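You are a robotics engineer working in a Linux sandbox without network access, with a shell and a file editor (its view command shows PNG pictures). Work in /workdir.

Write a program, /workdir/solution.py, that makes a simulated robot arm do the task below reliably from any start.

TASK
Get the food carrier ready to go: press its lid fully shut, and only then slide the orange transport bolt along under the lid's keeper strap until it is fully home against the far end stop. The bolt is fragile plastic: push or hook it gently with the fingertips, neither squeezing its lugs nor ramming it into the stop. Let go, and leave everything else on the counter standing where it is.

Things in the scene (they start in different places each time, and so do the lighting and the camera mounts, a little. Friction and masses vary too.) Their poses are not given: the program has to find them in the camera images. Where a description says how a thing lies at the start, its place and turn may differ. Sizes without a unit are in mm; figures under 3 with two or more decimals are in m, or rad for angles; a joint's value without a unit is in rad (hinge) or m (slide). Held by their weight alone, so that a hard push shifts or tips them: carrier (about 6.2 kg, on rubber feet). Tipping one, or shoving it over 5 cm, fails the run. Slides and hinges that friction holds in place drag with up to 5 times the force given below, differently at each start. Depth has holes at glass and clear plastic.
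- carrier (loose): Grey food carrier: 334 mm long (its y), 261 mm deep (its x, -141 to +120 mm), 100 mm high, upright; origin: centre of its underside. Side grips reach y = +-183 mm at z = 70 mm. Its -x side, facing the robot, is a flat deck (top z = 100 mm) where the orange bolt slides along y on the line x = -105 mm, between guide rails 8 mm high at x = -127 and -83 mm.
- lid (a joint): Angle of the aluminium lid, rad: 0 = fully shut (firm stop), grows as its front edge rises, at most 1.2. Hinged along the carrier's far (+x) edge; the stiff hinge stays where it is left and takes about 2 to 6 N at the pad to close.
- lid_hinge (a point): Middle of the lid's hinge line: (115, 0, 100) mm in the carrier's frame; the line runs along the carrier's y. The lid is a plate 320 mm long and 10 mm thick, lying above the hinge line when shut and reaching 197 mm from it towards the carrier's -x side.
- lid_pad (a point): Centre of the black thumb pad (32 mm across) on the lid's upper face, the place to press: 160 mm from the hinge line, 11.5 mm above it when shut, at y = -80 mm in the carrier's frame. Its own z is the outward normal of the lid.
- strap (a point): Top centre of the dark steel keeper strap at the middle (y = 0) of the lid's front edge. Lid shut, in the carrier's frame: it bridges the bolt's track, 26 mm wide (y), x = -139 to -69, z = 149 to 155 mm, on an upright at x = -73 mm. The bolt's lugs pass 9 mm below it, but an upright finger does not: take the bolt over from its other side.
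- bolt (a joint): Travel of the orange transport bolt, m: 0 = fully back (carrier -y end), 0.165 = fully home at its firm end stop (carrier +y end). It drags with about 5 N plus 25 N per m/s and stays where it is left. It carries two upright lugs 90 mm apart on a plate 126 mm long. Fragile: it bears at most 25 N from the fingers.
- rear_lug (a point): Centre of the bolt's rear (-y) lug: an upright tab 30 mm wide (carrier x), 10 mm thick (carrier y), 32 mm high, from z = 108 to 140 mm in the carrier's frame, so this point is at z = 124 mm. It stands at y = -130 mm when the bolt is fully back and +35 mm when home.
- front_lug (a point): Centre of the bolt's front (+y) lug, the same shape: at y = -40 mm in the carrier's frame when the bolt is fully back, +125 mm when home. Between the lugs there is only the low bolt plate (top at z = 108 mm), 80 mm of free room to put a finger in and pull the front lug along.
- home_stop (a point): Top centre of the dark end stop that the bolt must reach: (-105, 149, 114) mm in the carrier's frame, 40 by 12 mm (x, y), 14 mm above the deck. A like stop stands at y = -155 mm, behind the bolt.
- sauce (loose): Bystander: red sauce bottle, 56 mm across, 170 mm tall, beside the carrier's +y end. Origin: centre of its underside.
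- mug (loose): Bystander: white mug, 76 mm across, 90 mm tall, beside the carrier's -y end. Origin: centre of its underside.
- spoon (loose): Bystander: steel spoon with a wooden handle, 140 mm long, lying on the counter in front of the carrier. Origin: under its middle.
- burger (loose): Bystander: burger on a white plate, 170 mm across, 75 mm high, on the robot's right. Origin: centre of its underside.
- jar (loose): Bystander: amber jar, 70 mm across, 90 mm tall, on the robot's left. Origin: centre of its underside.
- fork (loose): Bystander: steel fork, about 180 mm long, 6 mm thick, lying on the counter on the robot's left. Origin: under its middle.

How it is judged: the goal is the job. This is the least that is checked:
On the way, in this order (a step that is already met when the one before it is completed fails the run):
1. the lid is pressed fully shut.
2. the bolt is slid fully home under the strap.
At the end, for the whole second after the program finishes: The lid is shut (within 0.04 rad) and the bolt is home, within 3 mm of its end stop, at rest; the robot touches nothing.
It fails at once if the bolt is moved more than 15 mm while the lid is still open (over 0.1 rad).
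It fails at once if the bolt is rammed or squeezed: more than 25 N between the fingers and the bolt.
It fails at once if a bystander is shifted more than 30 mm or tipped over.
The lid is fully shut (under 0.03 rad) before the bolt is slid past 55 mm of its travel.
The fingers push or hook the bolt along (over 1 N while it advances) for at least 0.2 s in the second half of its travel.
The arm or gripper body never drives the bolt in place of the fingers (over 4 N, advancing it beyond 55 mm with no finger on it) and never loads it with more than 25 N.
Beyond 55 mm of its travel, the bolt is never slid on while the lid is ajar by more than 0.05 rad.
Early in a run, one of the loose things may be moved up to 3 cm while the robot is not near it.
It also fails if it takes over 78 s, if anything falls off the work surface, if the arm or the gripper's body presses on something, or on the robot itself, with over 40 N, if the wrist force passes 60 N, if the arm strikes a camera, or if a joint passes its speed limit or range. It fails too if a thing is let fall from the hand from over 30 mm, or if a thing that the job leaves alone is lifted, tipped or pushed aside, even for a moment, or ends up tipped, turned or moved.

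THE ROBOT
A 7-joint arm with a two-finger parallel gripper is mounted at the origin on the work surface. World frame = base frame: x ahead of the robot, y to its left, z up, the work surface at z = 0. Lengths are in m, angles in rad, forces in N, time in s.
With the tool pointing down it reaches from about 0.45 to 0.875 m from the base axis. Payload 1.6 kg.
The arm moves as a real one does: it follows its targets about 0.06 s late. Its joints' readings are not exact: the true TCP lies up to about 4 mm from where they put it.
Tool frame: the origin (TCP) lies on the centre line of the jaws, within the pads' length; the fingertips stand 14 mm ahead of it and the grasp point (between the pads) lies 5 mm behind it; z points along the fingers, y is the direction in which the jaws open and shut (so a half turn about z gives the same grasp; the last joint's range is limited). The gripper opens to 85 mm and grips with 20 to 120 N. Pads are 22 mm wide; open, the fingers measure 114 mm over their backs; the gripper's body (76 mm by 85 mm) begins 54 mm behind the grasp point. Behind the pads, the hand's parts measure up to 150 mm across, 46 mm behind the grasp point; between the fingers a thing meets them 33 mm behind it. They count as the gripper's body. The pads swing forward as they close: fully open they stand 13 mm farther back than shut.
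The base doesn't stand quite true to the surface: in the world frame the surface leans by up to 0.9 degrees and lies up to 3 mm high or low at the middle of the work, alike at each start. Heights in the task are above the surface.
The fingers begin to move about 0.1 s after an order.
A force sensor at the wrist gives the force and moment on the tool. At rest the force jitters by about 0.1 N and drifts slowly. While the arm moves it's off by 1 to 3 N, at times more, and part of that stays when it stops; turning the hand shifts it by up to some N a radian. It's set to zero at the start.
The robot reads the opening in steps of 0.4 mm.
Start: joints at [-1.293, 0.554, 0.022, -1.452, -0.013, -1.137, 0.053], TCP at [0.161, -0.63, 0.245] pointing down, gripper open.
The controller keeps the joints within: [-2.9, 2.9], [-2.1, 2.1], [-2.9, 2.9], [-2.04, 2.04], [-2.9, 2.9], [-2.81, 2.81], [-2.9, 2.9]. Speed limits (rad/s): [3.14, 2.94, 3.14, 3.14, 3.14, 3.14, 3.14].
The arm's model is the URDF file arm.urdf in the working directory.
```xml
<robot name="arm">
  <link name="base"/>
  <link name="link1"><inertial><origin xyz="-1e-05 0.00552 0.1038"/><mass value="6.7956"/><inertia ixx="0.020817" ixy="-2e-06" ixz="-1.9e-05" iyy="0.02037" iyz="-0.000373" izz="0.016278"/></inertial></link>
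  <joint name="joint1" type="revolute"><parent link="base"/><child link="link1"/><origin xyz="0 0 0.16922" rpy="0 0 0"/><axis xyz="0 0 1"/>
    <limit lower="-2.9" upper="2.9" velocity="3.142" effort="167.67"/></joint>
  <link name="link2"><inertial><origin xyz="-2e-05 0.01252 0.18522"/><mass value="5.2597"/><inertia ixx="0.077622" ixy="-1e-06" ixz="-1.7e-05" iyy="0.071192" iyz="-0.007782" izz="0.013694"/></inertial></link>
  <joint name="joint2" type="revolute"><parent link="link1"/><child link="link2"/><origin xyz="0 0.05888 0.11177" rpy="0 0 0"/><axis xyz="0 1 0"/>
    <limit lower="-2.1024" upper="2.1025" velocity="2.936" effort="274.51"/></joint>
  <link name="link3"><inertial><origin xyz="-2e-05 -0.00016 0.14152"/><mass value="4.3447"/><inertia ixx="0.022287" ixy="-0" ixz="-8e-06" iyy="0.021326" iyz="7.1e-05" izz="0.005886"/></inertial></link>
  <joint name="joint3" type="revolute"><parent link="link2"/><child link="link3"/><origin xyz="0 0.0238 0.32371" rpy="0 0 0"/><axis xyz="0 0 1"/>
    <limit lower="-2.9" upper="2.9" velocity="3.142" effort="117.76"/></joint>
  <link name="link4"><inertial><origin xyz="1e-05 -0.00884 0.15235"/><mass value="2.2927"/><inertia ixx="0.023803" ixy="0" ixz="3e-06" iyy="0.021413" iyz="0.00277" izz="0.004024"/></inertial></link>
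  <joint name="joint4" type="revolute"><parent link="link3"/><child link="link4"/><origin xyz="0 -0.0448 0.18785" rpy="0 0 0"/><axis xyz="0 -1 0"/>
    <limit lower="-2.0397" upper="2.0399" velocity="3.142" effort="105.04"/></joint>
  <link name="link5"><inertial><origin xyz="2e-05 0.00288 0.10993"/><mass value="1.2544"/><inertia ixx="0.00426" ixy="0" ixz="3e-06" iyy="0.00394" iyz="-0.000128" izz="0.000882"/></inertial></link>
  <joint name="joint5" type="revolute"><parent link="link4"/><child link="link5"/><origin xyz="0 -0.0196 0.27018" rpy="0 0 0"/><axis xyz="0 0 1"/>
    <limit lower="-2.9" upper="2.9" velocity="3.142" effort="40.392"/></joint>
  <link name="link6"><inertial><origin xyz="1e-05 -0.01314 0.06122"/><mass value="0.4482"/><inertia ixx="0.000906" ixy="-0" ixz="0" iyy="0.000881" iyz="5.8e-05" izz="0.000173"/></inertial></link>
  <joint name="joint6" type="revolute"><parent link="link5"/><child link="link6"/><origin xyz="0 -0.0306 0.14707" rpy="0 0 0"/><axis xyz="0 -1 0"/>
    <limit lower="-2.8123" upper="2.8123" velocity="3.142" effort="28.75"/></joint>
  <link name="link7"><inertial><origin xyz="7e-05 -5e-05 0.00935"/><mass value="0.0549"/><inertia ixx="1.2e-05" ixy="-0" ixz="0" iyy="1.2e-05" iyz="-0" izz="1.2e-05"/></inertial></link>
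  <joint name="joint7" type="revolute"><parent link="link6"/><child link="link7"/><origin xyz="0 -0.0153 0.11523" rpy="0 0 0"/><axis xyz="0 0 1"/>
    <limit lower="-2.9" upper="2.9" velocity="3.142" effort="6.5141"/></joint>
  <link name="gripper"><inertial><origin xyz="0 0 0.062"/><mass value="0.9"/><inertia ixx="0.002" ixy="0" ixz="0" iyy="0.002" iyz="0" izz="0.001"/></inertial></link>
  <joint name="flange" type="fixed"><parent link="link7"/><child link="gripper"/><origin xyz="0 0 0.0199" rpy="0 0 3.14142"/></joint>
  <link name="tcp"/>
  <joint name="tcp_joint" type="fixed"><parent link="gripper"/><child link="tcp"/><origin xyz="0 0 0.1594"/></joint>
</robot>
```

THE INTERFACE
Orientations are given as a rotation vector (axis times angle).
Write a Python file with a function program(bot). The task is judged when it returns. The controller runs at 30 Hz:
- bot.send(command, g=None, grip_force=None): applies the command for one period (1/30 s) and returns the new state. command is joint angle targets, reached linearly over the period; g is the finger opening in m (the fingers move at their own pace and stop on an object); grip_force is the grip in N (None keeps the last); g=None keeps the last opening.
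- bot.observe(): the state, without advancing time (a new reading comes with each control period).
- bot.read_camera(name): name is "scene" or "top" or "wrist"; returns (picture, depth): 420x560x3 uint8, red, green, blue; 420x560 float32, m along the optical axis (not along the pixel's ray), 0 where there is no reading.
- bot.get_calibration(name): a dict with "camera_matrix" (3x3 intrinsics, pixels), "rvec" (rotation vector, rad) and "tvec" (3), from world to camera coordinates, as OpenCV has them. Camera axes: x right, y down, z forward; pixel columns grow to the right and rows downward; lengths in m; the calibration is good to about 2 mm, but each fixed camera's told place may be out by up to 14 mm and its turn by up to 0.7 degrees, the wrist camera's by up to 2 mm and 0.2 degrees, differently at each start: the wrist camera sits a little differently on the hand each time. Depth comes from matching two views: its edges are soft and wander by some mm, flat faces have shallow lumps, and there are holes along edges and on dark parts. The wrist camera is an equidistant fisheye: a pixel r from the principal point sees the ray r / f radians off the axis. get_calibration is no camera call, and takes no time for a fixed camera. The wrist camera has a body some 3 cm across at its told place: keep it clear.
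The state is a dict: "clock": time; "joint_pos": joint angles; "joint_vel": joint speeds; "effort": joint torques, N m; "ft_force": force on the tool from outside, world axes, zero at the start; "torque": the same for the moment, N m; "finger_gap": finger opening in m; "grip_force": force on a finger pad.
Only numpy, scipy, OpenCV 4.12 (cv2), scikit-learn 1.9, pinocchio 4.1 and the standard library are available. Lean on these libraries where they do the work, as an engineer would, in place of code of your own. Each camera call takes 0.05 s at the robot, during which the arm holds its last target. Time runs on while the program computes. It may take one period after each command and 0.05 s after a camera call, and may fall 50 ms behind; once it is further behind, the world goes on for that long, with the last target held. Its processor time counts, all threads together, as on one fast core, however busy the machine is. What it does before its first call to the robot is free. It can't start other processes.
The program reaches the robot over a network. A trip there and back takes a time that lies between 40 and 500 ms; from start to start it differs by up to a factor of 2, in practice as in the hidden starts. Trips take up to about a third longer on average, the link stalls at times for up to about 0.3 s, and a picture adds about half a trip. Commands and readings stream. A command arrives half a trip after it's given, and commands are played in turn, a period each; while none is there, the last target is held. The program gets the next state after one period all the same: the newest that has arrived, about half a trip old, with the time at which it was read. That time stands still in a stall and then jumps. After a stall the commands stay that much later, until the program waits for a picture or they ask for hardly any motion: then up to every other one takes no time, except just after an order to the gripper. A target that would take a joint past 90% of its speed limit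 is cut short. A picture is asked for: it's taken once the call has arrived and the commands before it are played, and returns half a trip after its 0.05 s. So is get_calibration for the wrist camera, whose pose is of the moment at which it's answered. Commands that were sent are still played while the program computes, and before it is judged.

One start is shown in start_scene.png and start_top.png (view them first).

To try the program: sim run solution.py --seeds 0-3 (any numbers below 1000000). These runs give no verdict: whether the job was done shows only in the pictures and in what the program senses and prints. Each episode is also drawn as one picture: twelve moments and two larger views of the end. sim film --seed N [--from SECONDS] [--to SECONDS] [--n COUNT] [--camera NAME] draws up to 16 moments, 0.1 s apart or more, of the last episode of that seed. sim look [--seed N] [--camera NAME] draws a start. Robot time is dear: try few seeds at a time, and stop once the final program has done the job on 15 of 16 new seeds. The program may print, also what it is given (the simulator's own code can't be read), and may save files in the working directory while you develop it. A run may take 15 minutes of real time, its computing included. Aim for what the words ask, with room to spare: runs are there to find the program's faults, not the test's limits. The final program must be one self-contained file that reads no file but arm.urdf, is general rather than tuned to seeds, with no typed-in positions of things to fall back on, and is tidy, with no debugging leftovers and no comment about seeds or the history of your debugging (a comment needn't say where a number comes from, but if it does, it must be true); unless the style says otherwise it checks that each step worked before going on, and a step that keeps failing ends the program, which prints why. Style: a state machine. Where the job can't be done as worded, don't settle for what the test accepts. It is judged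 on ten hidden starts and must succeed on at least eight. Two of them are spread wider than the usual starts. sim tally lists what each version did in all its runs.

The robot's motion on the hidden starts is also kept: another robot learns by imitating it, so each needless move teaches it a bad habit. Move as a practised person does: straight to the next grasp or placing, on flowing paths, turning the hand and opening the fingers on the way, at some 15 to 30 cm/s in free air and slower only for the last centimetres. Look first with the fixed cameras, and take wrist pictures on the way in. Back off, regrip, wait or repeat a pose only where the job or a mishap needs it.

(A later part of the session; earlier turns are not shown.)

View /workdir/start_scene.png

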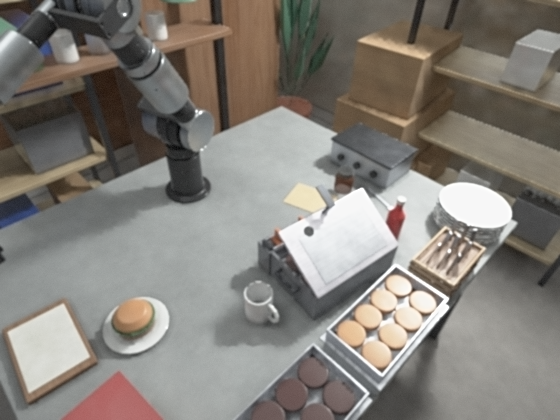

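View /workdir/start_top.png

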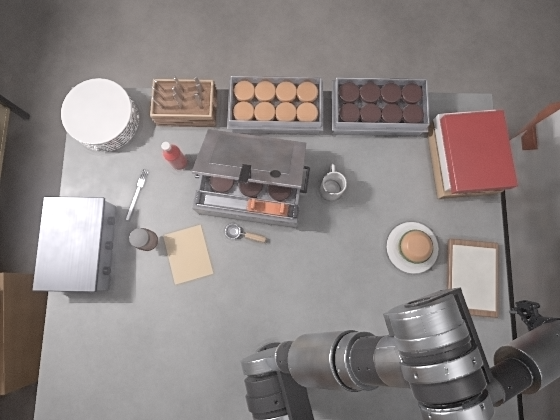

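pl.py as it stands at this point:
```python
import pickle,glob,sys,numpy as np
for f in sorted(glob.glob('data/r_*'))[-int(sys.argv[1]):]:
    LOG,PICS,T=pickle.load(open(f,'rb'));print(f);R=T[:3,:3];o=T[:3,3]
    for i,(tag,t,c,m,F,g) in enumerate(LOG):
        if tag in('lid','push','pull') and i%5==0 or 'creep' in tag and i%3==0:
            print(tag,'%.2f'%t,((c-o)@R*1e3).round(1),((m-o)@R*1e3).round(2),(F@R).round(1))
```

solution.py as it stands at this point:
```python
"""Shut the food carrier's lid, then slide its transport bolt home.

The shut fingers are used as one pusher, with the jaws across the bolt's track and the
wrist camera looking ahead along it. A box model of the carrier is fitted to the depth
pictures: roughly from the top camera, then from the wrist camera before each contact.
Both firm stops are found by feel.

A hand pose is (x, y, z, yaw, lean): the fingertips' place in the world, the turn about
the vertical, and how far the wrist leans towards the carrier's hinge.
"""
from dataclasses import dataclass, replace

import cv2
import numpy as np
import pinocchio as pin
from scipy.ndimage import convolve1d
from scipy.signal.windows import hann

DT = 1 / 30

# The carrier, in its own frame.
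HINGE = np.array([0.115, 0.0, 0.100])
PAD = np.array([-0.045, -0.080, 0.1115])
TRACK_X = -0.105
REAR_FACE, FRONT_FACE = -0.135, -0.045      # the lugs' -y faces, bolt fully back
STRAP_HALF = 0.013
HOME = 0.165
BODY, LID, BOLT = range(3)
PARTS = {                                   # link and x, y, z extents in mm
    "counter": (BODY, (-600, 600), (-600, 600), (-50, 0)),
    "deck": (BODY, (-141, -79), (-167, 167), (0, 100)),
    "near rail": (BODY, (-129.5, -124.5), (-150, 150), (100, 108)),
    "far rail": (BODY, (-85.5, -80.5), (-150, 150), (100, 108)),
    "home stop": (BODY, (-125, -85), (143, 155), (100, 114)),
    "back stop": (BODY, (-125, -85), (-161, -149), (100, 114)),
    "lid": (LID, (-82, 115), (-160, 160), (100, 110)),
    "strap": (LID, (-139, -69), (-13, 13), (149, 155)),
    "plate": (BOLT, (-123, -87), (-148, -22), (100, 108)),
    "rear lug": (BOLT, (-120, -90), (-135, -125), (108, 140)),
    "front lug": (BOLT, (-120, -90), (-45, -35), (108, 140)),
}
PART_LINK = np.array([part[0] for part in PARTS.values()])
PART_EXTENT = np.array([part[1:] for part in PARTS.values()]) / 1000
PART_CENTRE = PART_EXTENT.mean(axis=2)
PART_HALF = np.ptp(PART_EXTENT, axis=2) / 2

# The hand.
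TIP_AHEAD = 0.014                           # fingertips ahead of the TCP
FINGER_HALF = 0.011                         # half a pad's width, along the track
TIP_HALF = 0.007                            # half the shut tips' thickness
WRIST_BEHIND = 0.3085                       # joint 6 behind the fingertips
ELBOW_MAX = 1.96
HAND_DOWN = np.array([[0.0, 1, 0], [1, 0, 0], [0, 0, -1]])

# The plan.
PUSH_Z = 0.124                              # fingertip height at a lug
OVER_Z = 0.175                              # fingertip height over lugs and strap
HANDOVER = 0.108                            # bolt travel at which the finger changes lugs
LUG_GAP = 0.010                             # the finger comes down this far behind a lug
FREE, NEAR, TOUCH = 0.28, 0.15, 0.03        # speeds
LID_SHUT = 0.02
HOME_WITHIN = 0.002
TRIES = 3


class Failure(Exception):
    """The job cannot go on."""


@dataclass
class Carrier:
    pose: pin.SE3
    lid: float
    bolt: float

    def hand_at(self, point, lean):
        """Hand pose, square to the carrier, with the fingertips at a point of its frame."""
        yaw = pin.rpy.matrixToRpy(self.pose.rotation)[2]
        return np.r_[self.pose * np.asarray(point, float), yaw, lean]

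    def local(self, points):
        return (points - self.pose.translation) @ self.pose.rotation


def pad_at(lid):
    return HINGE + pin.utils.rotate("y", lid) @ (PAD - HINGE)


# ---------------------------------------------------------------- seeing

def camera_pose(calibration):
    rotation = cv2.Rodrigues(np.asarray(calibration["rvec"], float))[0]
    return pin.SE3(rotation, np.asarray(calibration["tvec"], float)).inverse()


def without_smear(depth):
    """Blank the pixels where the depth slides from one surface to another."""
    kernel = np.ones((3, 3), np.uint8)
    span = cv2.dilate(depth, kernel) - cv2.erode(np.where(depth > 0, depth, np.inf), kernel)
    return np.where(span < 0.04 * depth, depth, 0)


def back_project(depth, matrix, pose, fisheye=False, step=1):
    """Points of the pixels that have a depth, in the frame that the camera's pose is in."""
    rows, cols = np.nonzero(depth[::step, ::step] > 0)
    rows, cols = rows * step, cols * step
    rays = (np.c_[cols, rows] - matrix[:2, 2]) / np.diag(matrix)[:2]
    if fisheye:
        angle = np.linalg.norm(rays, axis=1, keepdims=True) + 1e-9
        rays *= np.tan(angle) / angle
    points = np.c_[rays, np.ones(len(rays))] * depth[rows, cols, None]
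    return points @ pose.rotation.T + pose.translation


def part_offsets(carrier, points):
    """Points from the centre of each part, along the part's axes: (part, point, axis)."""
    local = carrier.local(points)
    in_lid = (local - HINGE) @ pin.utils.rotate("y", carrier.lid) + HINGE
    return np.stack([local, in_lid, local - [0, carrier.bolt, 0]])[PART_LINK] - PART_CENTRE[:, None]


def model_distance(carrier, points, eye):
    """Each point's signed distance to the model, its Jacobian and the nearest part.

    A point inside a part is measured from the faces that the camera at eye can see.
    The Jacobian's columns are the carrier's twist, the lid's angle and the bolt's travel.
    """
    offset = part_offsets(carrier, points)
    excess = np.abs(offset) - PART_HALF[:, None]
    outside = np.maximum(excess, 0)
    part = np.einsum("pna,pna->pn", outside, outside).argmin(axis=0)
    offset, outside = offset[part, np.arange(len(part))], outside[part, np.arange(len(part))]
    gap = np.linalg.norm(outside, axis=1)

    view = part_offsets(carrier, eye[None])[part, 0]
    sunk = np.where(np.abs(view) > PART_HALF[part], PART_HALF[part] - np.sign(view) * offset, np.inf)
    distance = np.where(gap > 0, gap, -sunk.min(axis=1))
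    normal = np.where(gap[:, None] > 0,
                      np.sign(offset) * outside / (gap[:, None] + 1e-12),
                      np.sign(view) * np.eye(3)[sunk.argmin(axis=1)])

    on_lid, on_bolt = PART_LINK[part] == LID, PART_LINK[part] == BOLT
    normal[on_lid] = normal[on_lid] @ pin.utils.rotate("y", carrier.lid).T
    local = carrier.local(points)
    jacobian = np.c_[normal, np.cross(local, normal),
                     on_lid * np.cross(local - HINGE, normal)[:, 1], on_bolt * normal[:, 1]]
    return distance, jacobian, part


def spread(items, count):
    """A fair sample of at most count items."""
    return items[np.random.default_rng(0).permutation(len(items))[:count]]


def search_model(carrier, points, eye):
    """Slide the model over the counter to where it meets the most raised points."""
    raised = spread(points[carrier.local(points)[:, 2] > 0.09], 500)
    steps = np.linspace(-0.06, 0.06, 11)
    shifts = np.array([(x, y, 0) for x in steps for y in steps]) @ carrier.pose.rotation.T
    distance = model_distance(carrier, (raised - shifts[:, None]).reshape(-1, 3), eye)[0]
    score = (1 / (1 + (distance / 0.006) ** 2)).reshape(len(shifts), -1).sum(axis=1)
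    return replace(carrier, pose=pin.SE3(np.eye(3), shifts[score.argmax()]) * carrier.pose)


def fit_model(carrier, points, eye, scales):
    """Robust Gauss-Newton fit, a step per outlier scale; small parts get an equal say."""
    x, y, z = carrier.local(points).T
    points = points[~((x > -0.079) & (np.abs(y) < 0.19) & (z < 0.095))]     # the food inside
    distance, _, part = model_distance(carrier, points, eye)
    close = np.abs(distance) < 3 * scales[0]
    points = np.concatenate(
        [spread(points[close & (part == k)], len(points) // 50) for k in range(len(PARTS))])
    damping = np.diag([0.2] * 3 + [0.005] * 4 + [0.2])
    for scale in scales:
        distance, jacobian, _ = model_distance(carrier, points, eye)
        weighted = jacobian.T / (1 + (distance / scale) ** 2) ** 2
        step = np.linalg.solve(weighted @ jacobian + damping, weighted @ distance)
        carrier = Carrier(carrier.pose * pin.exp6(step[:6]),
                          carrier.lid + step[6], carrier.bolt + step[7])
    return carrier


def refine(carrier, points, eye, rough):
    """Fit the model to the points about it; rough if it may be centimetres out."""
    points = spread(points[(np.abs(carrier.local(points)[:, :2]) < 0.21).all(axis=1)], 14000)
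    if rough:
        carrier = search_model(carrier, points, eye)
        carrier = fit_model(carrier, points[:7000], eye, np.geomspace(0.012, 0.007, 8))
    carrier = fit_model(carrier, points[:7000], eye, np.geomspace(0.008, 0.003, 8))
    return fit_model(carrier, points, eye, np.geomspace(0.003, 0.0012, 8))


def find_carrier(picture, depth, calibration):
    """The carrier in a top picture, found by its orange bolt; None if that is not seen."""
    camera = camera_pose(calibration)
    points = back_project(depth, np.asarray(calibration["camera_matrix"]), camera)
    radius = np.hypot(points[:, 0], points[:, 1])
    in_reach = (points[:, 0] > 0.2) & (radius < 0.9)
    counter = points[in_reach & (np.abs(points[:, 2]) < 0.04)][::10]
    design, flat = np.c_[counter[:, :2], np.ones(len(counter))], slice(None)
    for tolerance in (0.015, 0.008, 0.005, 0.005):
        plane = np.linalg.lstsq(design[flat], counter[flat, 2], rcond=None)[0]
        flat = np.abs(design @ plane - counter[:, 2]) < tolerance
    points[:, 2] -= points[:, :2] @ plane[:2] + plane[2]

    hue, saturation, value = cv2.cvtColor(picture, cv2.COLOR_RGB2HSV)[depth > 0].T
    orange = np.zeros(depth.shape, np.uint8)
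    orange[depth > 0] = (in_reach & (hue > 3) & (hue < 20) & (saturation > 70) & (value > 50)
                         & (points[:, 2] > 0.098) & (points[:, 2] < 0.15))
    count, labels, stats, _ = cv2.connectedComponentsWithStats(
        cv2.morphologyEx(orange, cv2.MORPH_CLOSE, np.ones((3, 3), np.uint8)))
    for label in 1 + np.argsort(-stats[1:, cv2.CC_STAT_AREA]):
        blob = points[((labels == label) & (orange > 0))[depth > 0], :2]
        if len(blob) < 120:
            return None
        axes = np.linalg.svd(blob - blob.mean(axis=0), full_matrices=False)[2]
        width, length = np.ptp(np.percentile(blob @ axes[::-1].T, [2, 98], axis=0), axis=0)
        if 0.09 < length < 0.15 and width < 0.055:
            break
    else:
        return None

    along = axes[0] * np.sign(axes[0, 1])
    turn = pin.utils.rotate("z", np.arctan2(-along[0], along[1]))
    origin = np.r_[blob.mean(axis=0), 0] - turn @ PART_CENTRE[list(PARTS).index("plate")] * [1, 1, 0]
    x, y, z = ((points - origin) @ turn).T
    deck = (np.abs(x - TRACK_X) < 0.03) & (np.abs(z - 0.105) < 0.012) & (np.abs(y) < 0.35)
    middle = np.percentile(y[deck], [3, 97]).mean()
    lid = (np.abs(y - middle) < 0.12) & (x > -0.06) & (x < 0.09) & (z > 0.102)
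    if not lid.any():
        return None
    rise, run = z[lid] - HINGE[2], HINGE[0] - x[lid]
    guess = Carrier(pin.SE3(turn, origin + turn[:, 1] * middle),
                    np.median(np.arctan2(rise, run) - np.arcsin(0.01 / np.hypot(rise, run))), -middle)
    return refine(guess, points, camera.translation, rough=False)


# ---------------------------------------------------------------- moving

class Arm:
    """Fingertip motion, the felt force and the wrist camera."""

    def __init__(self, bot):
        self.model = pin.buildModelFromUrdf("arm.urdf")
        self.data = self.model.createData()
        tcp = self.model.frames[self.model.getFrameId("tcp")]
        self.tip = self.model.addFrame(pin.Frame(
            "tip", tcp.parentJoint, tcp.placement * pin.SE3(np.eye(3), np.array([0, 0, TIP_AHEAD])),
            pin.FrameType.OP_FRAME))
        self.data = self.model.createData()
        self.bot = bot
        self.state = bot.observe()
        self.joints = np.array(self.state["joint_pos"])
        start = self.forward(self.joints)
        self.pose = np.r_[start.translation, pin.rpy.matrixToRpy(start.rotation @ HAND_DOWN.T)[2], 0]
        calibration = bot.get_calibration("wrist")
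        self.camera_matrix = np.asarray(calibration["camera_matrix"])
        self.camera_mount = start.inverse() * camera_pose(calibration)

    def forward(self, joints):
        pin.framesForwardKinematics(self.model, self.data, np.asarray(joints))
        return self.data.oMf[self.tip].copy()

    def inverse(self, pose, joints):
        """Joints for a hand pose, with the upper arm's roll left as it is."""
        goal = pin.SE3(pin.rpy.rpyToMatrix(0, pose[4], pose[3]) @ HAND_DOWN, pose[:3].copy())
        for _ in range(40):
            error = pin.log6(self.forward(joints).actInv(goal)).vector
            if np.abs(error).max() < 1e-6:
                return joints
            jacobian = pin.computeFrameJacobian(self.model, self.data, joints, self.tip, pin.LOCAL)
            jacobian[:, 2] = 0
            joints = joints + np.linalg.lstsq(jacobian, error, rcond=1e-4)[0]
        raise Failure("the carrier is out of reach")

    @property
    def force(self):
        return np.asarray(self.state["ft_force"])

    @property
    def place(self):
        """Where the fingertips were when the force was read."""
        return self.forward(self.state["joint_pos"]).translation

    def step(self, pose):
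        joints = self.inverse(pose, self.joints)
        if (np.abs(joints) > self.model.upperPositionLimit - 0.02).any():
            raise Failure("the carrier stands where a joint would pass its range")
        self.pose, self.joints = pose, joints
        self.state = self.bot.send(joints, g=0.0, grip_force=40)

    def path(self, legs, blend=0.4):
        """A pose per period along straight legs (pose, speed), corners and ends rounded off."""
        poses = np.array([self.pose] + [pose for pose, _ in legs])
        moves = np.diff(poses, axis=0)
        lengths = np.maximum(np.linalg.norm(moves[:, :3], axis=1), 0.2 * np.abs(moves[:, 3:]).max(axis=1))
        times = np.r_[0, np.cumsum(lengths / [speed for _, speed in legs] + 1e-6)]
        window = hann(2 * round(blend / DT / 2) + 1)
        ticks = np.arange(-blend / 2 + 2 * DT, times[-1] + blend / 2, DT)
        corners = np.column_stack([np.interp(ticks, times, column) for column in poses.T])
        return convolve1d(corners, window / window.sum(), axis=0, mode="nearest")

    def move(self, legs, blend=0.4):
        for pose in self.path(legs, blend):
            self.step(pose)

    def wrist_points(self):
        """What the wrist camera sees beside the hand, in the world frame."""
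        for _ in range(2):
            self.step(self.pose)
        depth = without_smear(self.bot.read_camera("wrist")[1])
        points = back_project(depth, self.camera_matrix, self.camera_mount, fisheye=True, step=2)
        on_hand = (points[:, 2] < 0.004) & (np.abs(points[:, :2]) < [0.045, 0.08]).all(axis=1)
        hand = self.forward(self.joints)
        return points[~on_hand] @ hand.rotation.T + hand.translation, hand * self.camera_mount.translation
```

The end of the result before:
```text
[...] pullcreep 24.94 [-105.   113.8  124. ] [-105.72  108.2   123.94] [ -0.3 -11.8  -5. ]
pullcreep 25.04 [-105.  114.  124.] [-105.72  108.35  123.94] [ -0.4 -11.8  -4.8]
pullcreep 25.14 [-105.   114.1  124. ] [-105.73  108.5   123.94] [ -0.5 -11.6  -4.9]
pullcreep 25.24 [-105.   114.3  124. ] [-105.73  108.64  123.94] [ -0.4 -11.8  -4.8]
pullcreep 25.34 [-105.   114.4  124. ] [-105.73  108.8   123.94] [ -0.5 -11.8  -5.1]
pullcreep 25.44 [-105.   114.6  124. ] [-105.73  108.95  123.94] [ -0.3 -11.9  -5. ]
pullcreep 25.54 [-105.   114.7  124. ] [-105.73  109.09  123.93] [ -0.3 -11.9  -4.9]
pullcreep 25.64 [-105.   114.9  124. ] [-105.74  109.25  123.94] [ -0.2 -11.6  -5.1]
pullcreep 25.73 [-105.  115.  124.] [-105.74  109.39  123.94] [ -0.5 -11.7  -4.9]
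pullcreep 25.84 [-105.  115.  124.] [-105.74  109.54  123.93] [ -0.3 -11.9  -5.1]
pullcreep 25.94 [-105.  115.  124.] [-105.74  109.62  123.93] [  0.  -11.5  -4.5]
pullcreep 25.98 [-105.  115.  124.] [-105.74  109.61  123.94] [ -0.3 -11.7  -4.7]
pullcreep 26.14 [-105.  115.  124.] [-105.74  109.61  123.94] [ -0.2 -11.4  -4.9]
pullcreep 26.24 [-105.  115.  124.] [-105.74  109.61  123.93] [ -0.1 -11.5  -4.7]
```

```bash
cd /workdir; python3 - <<'E'
s=open('solution.py').read()
a=s.index('# ---------------------------------------------------------------- moving')
s=s[:a]+'''# ---------------------------------------------------------------- moving

class Arm:
    """Fingertip motion, the felt force and the wrist camera.

    Targets pass through a short smoothing window, so that one move flows into the next.
    """

    def __init__(self, bot):
        self.model = pin.buildModelFromUrdf("arm.urdf")
        tcp = self.model.frames[self.model.getFrameId("tcp")]
        tip = tcp.placement * pin.SE3(np.eye(3), np.array([0, 0, TIP_AHEAD]))
        self.tip = self.model.addFrame(pin.Frame("tip", tcp.parentJoint, tip, pin.FrameType.OP_FRAME))
        self.data = self.model.createData()
        self.bot = bot
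        self.state = bot.observe()
        self.joints = np.array(self.state["joint_pos"])
        start = self.forward(self.joints)
        yaw = pin.rpy.matrixToRpy(start.rotation @ HAND_DOWN.T)[2]
        self.target = np.r_[start.translation, yaw, 0]
        self.recent = deque([self.target] * len(BLEND), maxlen=len(BLEND))
        calibration = bot.get_calibration("wrist")
        self.camera_matrix = np.asarray(calibration["camera_matrix"])
        self.camera_mount = start.inverse() * camera_pose(calibration)

    def forward(self, joints):
        pin.framesForwardKinematics(self.model, self.data, np.asarray(joints))
        return self.data.oMf[self.tip].copy()

    def inverse(self, pose):
        """Joints for a hand pose, with the upper arm's roll left as it is; None if there are none."""
        goal = pin.SE3(pin.rpy.rpyToMatrix(0, pose[4], pose[3]) @ HAND_DOWN, pose[:3].copy())
        joints = self.joints
        for _ in range(40):
            error = pin.log6(self.forward(joints).actInv(goal)).vector
            if np.abs(error).max() < 1e-6:
                return joints if (np.abs(joints) < self.model.upperPositionLimit - 0.02).all() else None
            jacobian = pin.computeFrameJacobian(self.model, self.data, joints, self.tip, pin.LOCAL)
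            jacobian[:, 2] = 0
            change = np.linalg.lstsq(jacobian, error, rcond=1e-4)[0]
            joints = joints + change / max(1, np.abs(change).max() / 0.3)
        return None

    def compliance(self):
        """How far the fingertips give way per newton: a matrix in world axes."""
        jacobian = pin.computeFrameJacobian(
            self.model, self.data, self.joints, self.tip, pin.LOCAL_WORLD_ALIGNED)[:3]
        return jacobian / JOINT_STIFFNESS @ jacobian.T

    def step(self, target):
        self.target = target
        self.recent.append(target)
        joints = self.inverse(BLEND @ np.array(self.recent))
        if joints is None:
            raise Failure("the carrier stands out of the arm's reach")
        self.joints = joints
        self.state = self.bot.send(joints, g=0.0, grip_force=40)

    def move(self, goal, speed):
        start = self.target
        length = max(np.linalg.norm((goal - start)[:3]), 0.2 * np.abs(goal - start)[3:].max())
        for share in np.linspace(0, 1, round(length / speed / DT) + 2)[1:]:
            self.step(start + share * (goal - start))

    def wrist_view(self):
        """Come to rest; return the points seen beside the hand, and the camera's place."""
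        for _ in range(len(BLEND) + 1):
            self.step(self.target)
        depth = without_smear(self.bot.read_camera("wrist")[1])
        points = back_project(depth, self.camera_matrix, self.camera_mount, fisheye=True, step=2)
        on_hand = (points[:, 2] < 0.004) & (np.abs(points[:, :2]) < [0.045, 0.08]).all(axis=1)
        hand = self.forward(self.joints)
        return (points[~on_hand] @ hand.rotation.T + hand.translation,
                hand * self.camera_mount.translation)

    def push(self, path, start, touch, goal, load, to_stop):
        """Push a load along path(distance), which gives hand poses; True if it got there.

        The fingers meet the load at touch. The arm is a spring, so the target runs ahead
        of the goal by the give that the load's drag causes. Near a firm stop the target
        keeps only a little further ahead of the place last read, which bounds the force
        however late the readings come.
        """
        def tangent(distance):
            return (path(distance + 1e-4) - path(distance - 1e-4))[:3] / 2e-4

        zero = self.rest_force
        sent = reached = start
        clock, blocked, aside = self.state["clock"], 0, np.zeros(3)
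        for _ in range(round(PUSH_TIME / DT)):
            along = tangent(reached) / np.linalg.norm(tangent(reached))
            force = self.state["ft_force"] - zero
            felt = -force @ along
            elapsed, clock = self.state["clock"] - clock, self.state["clock"]
            if elapsed > 0:
                advance = (self.forward(self.state["joint_pos"]).translation - path(reached)[:3]) @ along
                reached += advance
                if advance / elapsed > 0.008 and reached > touch + 0.003:
                    load.feel(felt, advance / elapsed)
                at_stop = reached > goal - STOP_WITHIN and advance / elapsed < 0.002
                blocked = blocked + 1 if at_stop and felt > load.drag + 0.6 * load.seating else 0
                if reached > touch - 0.002:
                    aside = np.clip(aside + YIELD * DT * (force + felt * along), -0.004, 0.004)
            if np.linalg.norm(force) > load.limit or reached > goal + STOP_WITHIN:
                return False

            give = along @ self.compliance() @ along
            if to_stop:
                if blocked >= 2:
                    return True
                ahead = max(goal - STOP_MARGIN, reached) + give * (load.drag + load.seating) - sent
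            else:
                ahead = goal + give * load.drag - sent
                if ahead < 0.0015:
                    return load.drag > 1
            speed = load.touch_speed if sent < touch + 0.008 else load.speed
            sent += np.clip(ahead / 0.15, CREEP if elapsed > 0 else 0, speed) * DT
            self.step(path(sent) + np.r_[aside, 0, 0])
        return False


@dataclass
class Load:
    """How gently a moving part is to be pushed, and the drag felt on it so far."""
    touch_speed: float
    top_speed: float
    seat_force: float                       # on top of the drag, against the stop
    limit: float
    damping: float
    drags: deque = field(default_factory=lambda: deque(maxlen=12))

    def feel(self, force, speed):
        self.drags.append(force - self.damping * speed)

    @property
    def drag(self):
        return np.median(self.drags) if self.drags else 0.0

    @property
    def seating(self):
        return np.clip((self.limit - self.drag) / 2, 1.5, self.seat_force)

    @property
    def speed(self):
        return self.top_speed * np.clip((self.limit - self.drag) / 8, 0.25, 1)


# ---------------------------------------------------------------- the job

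class Job:
    """The state machine. A state acts, checks the result and returns the next state."""

    def __init__(self, bot):
        self.bot = bot
        self.arm = Arm(bot)
        self.carrier = None
        self.lean = 0.0
        self.lid = Load(touch_speed=0.08, top_speed=0.12, seat_force=10.0, limit=48.0, damping=0.0)
        self.bolt = Load(touch_speed=0.03, top_speed=0.06, seat_force=3.5, limit=24.0, damping=25.0)
        self.trouble = ""

    def run(self):
        state, visits = self.locate, Counter()
        while state:
            visits[state] += 1
            if visits[state] > TRIES:
                raise Failure(f"{state.__name__} tried {TRIES} times: {self.trouble}")
            state = state()

    def locate(self):
        carrier = find_carrier(*self.bot.read_camera("top"), self.bot.get_calibration("top"))
        if carrier is None:
            self.trouble = "the top camera does not show the carrier and its bolt"
            return self.locate
        self.adopt(carrier)
        return self.approach

    def approach(self):
        self.arm.move(self.over_pad(), FREE)
        return self.look(rough=True)

    def press_lid(self):
        def path(distance):
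            """The pad's arc; the distance is 0 with the lid shut."""
            lid = -distance / PAD_RADIUS
            lean = self.lid_lean(lid)
            return self.carrier.hand_at(pad_at(lid, TIP_HALF * abs(np.sin(lean - lid))), lean)

        touch = -self.carrier.lid * PAD_RADIUS
        if np.linalg.norm((self.arm.target - self.over_pad())[:2]) > 0.06:
            self.arm.move(self.over_pad(), NEAR)
        self.arm.move(path(touch - 0.02), NEAR)
        if not self.arm.push(path, touch - 0.02, touch, 0.0, self.lid, to_stop=True):
            self.trouble = "the lid's stop was not felt where it should be"
            return self.approach
        self.carrier = replace(self.carrier, lid=0.0)
        self.arm.move(self.carrier.hand_at(pad_at(0, 0.045), self.lean), NEAR)
        self.arm.move(self.on_track(self.entry(REAR_FACE), OVER_Z), NEAR)
        return self.look(rough=True)

    def push_rear_lug(self):
        self.slide_bolt(REAR_FACE, HANDOVER)
        self.arm.move(self.on_track(self.entry(FRONT_FACE), OVER_Z), NEAR)
        return self.look(rough=False)

    def pull_front_lug(self):
        self.slide_bolt(FRONT_FACE, HOME)
        return self.look(rough=False)

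    def look(self, rough):
        """Measure the carrier with the wrist camera and choose the state that is due."""
        for _ in range(TRIES):
            points, eye = self.arm.wrist_view()
            carrier = refine(self.carrier, points, eye, rough)
            if fits(carrier, points, eye):
                break
            rough = True
        else:
            raise Failure("the wrist camera does not show the carrier where it should be")
        self.adopt(carrier)
        if carrier.lid > LID_SHUT:
            self.trouble = f"the lid stands open by {carrier.lid:.3f} rad"
            return self.press_lid
        self.trouble = (f"the bolt is {1000 * (HOME - carrier.bolt):.0f} mm from home"
                        f" and drags with {self.bolt.drag:.0f} N")
        if carrier.bolt < HANDOVER_LEAST:
            return self.push_rear_lug
        if carrier.bolt < HOME - HOME_WITHIN:
            return self.pull_front_lug
        return None

    def slide_bolt(self, face, travel):
        """Come down behind a lug's face, push the bolt to a travel, let go and lift."""
        start = self.entry(face)
        touch, goal = (face + bolt - FINGER_HALF for bolt in (self.carrier.bolt, travel))
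        if np.linalg.norm((self.arm.target - self.on_track(start, OVER_Z))[:2]) > 0.008:
            self.arm.move(self.on_track(start, OVER_Z), NEAR)
        self.arm.move(self.on_track(start, PUSH_Z), NEAR)
        self.arm.push(self.on_track, start, touch, goal, self.bolt, to_stop=travel == HOME)

        place = self.arm.forward(self.arm.state["joint_pos"]).translation
        end = min(self.carrier.local(self.arm.target[:3])[1], goal)
        self.carrier = replace(self.carrier, bolt=end + FINGER_HALF - face)
        self.arm.move(self.on_track(end - 0.006), 0.04)
        self.arm.move(self.on_track(end - 0.008, OVER_Z), NEAR)

    def adopt(self, carrier):
        """Take a new measurement, with the least lean that lets the elbow reach the whole track."""
        self.carrier = carrier
        nearest = np.clip(carrier.local(np.zeros(3))[1], REAR_FACE, FRONT_FACE + HOME)
        for self.lean in np.arange(0, 0.6, 0.04):
            joints = self.arm.inverse(self.on_track(nearest))
            if joints is not None and abs(joints[3]) < ELBOW_MAX:
                return

    def lid_lean(self, lid):
        return max(self.lean, lid - 0.45)

    def over_pad(self):
        lid = self.carrier.lid
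        return self.carrier.hand_at(pad_at(lid) + [0, 0, 0.085], self.lid_lean(lid))

    def on_track(self, y, z=PUSH_Z):
        return self.carrier.hand_at([TRACK_X - 0.008 * np.tan(self.lean), y, z], self.lean)

    def entry(self, face):
        """Where along the track the finger comes down behind a lug's face."""
        return face + self.carrier.bolt - FINGER_HALF - LUG_GAP


def program(bot):
    try:
        Job(bot).run()
    except Failure as failure:
        print(f"Stopped: {failure}.")
    else:
        print("Done: the lid is shut and the bolt is home.")
'''
s=s.replace("from dataclasses import dataclass, replace","from collections import Counter, deque\nfrom dataclasses import dataclass, field, replace").replace("from scipy.ndimage import convolve1d\n","")
s=s.replace("""def pad_at(lid):
    return HINGE + pin.utils.rotate("y", lid) @ (PAD - HINGE)""",'''def pad_at(lid, above=0.0):
    """The point a little above the thumb pad, in the carrier's frame, at a lid angle."""
    return HINGE + pin.utils.rotate("y", lid) @ (PAD - HINGE + [0, 0, above])''')
s=s.replace("TRACK_X = -0.105\n","PAD_RADIUS = 0.160\nTRACK_X = -0.105\n").replace("STRAP_HALF = 0.013\n","")
s=s.replace("WRIST_BEHIND = 0.3085                       # joint 6 behind the fingertips\nELBOW_MAX = 1.96\n","ELBOW_MAX = 1.93\nJOINT_STIFFNESS = np.array([2000, 3000, 1500, 1500, 500, 400, 100.])\n")
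s=s.replace("FREE, NEAR, TOUCH = 0.28, 0.15, 0.03        # speeds\n","""HANDOVER_LEAST = 0.098                      # least travel with room behind the front lug
FREE, NEAR, CREEP = 0.28, 0.16, 0.0007      # speeds
BLEND = hann(13)[1:-1] / hann(13).sum()
YIELD = 0.00015                             # m/s per N of sideways force
STOP_MARGIN = 0.003                         # a stop is felt for from this far before it
STOP_WITHIN = 0.008                         # and must be found this near where it was seen
PUSH_TIME = 12.0
""")
s=s.replace("def find_carrier",'''def fits(carrier, points, eye):
    """Whether the model accounts for what stands on the carrier, its bolt included."""
    x, y, z = carrier.local(points).T
    raised = spread(points[(np.abs(x) < 0.16) & (np.abs(y) < 0.18) & (z > 0.097)], 3000)
    distance, _, part = model_distance(carrier, raised, eye)
    met = np.abs(distance) < 0.003
    return (met & (PART_LINK[part] == BOLT)).sum() > 15 and met.mean() > 0.85


def find_carrier''')
s=s.replace("""        depth = without_smear(self.bot.read_camera("wrist")[1])
""","""        depth = without_smear(self.bot.read_camera("wrist")[1])
        self.rest_force = np.array(self.bot.observe()["ft_force"])
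""")
s=s.replace("        calibration = bot.get_calibration(\"wrist\")","        self.rest_force = np.zeros(3)\n        calibration = bot.get_calibration(\"wrist\")")
open('solution.py','w').write(s)
E
cat > dbg.py <<'E'


import pickle,time
LOG=[];PICS=[];TAG=['free'];_prog=program
_step=Arm.step
def step(self,p):
    _step(self,p);s=self.state
    LOG.append((TAG[0],s['clock'],self.joints.copy(),np.array(s['joint_pos']),np.array(s['ft_force'])-self.rest_force,np.array(s['torque'])))
Arm.step=step
_push=Arm.push
def push(self,path,start,touch,goal,load,to_stop):
    TAG[0]='lid' if load.limit>30 else 'pull' if to_stop else 'push';n=len(LOG);t=self.state['clock']
    r=_push(self,path,start,touch,goal,load,to_stop)
    d=(path(goal)-path(goal-.001))[:3]*1e3
    print('  %s %s drag %.1f maxF %.1f took %.1f end-goal %.1f mm'%(TAG[0],r,load.drag,max(np.linalg.norm(l[4]) for l in LOG[n:]),self.state['clock']-t,1e3*(self.forward(self.state['joint_pos']).translation-path(goal)[:3])@d))
    TAG[0]='after'+TAG[0];return r
Arm.push=push
_adopt=Job.adopt
def adopt(self,c):
    _adopt(self,c);TAG[0]='free'
    print('t=%.1f'%self.arm.state['clock'],'xyz %.1f %.1f %.1f'%tuple(c.pose.translation*1e3),'rpy %.2f %.2f %.2f'%tuple(np.degrees(pin.rpy.matrixToRpy(c.pose.rotation))),'lid %.3f bolt %.1f lean %.2f'%(c.lid,c.bolt*1e3,self.lean));PICS.append(c.pose.homogeneous)
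Job.adopt=adopt
VIEWS=[];_ref=refine
def refine(c,P,eye,rough):
    n=_ref(c,P,eye,rough);VIEWS.append((P.astype('f4'),eye,(c.pose.homogeneous,c.lid,c.bolt),(n.pose.homogeneous,n.lid,n.bolt)));return n
def program(bot):
    _prog(bot)
    pickle.dump((LOG,PICS,VIEWS),open("data/s_%d.pkl"%(time.time()*1000),"wb"))
E
cat > pl.py <<'E'
import pickle,glob,sys,numpy as np,cv2,base
rows=[]
for f in sorted(glob.glob('data/s_*'))[-int(sys.argv[1]):]:
    LOG,PICS,_=pickle.load(open(f,'rb'));T=PICS[min(2,len(PICS)-1)];R=T[:3,:3]
    im=np.full((300,1500,3),255,'u1');t=np.array([l[1] for l in LOG]);F=np.array([l[4] for l in LOG])@R
    P=np.array([base.fk(l[3]).translation for l in LOG]);k=np.r_[True,np.diff(t)>0];v=np.linalg.norm(np.gradient(P[k],t[k],axis=0),axis=1)
    sx=1500/20
    for y in range(-25,26,5): cv2.line(im,(0,150-y*5),(1500,150-y*5),(220,220,220));cv2.putText(im,str(y),(0,150-y*5),0,.35,(0,0,0))
    for x in range(20): cv2.line(im,(int(x*sx),0),(int(x*sx),300),(235,235,235))
    for a,col in zip(list(F.T)+[np.linalg.norm(F,axis=1)],[(0,0,255),(0,160,0),(255,0,0),(0,0,0)]):
        cv2.polylines(im,[np.c_[t*sx,150-a*5].astype('i4')],False,col)
    cv2.polylines(im,[np.c_[t[k]*sx,299-v*400].astype('i4')],False,(200,0,200))
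    rows.append(im)
cv2.imwrite('a.png',np.vstack(rows))
E
cat solution.py dbg.py > t2.py; sim run t2.py --seeds 4-7; python3 pl.py 4
```

View /workdir/a.png

```text
seed 4: ran (17.97 s, 0.26 s of it while the program computed)
  peaks (forces smoothed over 0.04 s; joint_speed as a share of its limit): {'wrist_N': 17.32, 'joint_speed': 0.32}
  printed:
    t=0.0 xyz 613.2 -64.7 -0.1 rpy -0.03 -0.05 -10.22 lid 0.599 bolt 9.9 lean 0.04
    t=3.0 xyz 623.2 -67.2 2.0 rpy 0.10 -0.51 -9.00 lid 0.594 bolt 11.4 lean 0.00
      lid True drag 3.8 maxF 12.9 took 2.1 end-goal 0.9 mm
    t=7.3 xyz 622.9 -65.6 1.0 rpy -0.13 -0.42 -9.11 lid -0.000 bolt 11.2 lean 0.00
      push True drag 12.7 maxF 14.8 took 2.3 end-goal -10.8 mm
    t=11.8 xyz 619.5 -69.6 1.9 rpy -0.16 -0.46 -10.98 lid 0.000 bolt 106.4 lean 0.00
      pull True drag 11.6 maxF 16.6 took 3.0 end-goal 2.3 mm
    t=16.4 xyz 621.9 -67.6 -0.5 rpy -0.24 -0.15 -9.92 lid 0.002 bolt 165.8 lean 0.00
    Done: the lid is shut and the bolt is home.
seed 5: ran (17.5 s, 0.32 s of it while the program computed)
  peaks (forces smoothed over 0.04 s; joint_speed as a share of its limit): {'wrist_N': 17.89, 'joint_speed': 0.22}
  printed:
    t=0.0 xyz 579.2 115.8 0.2 rpy 0.02 0.05 -7.28 lid 0.368 bolt 11.3 lean 0.20
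    t=3.4 xyz 581.2 116.6 1.6 rpy 0.46 -0.50 -6.14 lid 0.372 bolt 12.3 lean 0.20
      lid True drag 4.3 maxF 12.6 took 2.0 end-goal 1.2 mm
    t=7.5 xyz 580.2 118.6 0.8 rpy 0.13 -0.49 -6.00 lid -0.000 bolt 11.5 lean 0.20
      push True drag 12.2 maxF 17.9 took 2.3 end-goal -9.3 mm
    t=11.9 xyz 582.5 118.1 0.8 rpy 0.25 -0.39 -6.22 lid 0.002 bolt 106.3 lean 0.20
      pull True drag 12.1 maxF 15.2 took 2.4 end-goal 0.3 mm
    t=16.0 xyz 581.2 117.2 -1.6 rpy 0.01 -0.07 -6.36 lid 0.002 bolt 165.8 lean 0.20
    Done: the lid is shut and the bolt is home.
seed 6: ran (20.01 s, 0.25 s of it while the program computed)
  peaks (forces smoothed over 0.04 s; joint_speed as a share of its limit): {'wrist_N': 18.54, 'joint_speed': 0.27}
  printed:
    t=0.0 xyz 537.2 46.6 -0.0 rpy 0.27 0.04 0.91 lid 0.737 bolt 15.0 lean 0.32
    t=3.2 xyz 544.3 46.3 5.4 rpy 0.28 -0.85 1.30 lid 0.750 bolt 19.5 lean 0.28
      lid True drag 4.1 maxF 11.6 took 3.8 end-goal 4.9 mm
    t=9.2 xyz 535.0 45.3 3.0 rpy 0.06 -0.40 0.39 lid -0.000 bolt 19.2 lean 0.32
      push True drag 11.8 maxF 14.0 took 2.1 end-goal -16.6 mm
    t=13.6 xyz 534.0 50.0 3.1 rpy 0.21 -0.47 2.82 lid -0.000 bolt 104.3 lean 0.32
      pull True drag 12.2 maxF 15.9 took 3.1 end-goal 2.1 mm
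    t=18.5 xyz 531.7 43.7 1.1 rpy 0.04 -0.20 -0.71 lid 0.001 bolt 165.5 lean 0.32
    Done: the lid is shut and the bolt is home.
seed 7: ran (18.27 s, 0.33 s of it while the program computed)
  peaks (forces smoothed over 0.04 s; joint_speed as a share of its limit): {'wrist_N': 13.46, 'joint_speed': 0.21}
  printed:
    t=0.0 xyz 578.8 68.3 0.8 rpy 0.20 -0.21 -24.93 lid 0.463 bolt 26.3 lean 0.32
    t=3.3 xyz 580.2 67.7 4.2 rpy 0.43 -0.76 -24.61 lid 0.472 bolt 26.4 lean 0.32
      lid True drag 3.8 maxF 11.5 took 2.9 end-goal 3.7 mm
    t=8.1 xyz 572.3 68.5 1.9 rpy 0.04 -0.53 -25.59 lid 0.000 bolt 26.6 lean 0.36
      push True drag 9.0 maxF 11.0 took 2.0 end-goal -9.3 mm
    t=12.4 xyz 570.6 73.3 3.0 rpy 0.31 -0.72 -24.59 lid -0.003 bolt 103.5 lean 0.36
      pull True drag 9.1 maxF 12.1 took 2.6 end-goal 1.3 mm
    t=16.8 xyz 565.9 69.2 0.5 rpy 0.02 -0.43 -27.07 lid -0.001 bolt 165.5 lean 0.40
    Done: the lid is shut and the bolt is home.
seed 4 drawn, picture: /workdir/pics/film_16_4.png
seed 5 drawn, picture: /workdir/pics/film_16_5.png
seed 6 drawn, picture: /workdir/pics/film_16_6.png
seed 7 drawn, picture: /workdir/pics/film_16_7.png
4 run
```

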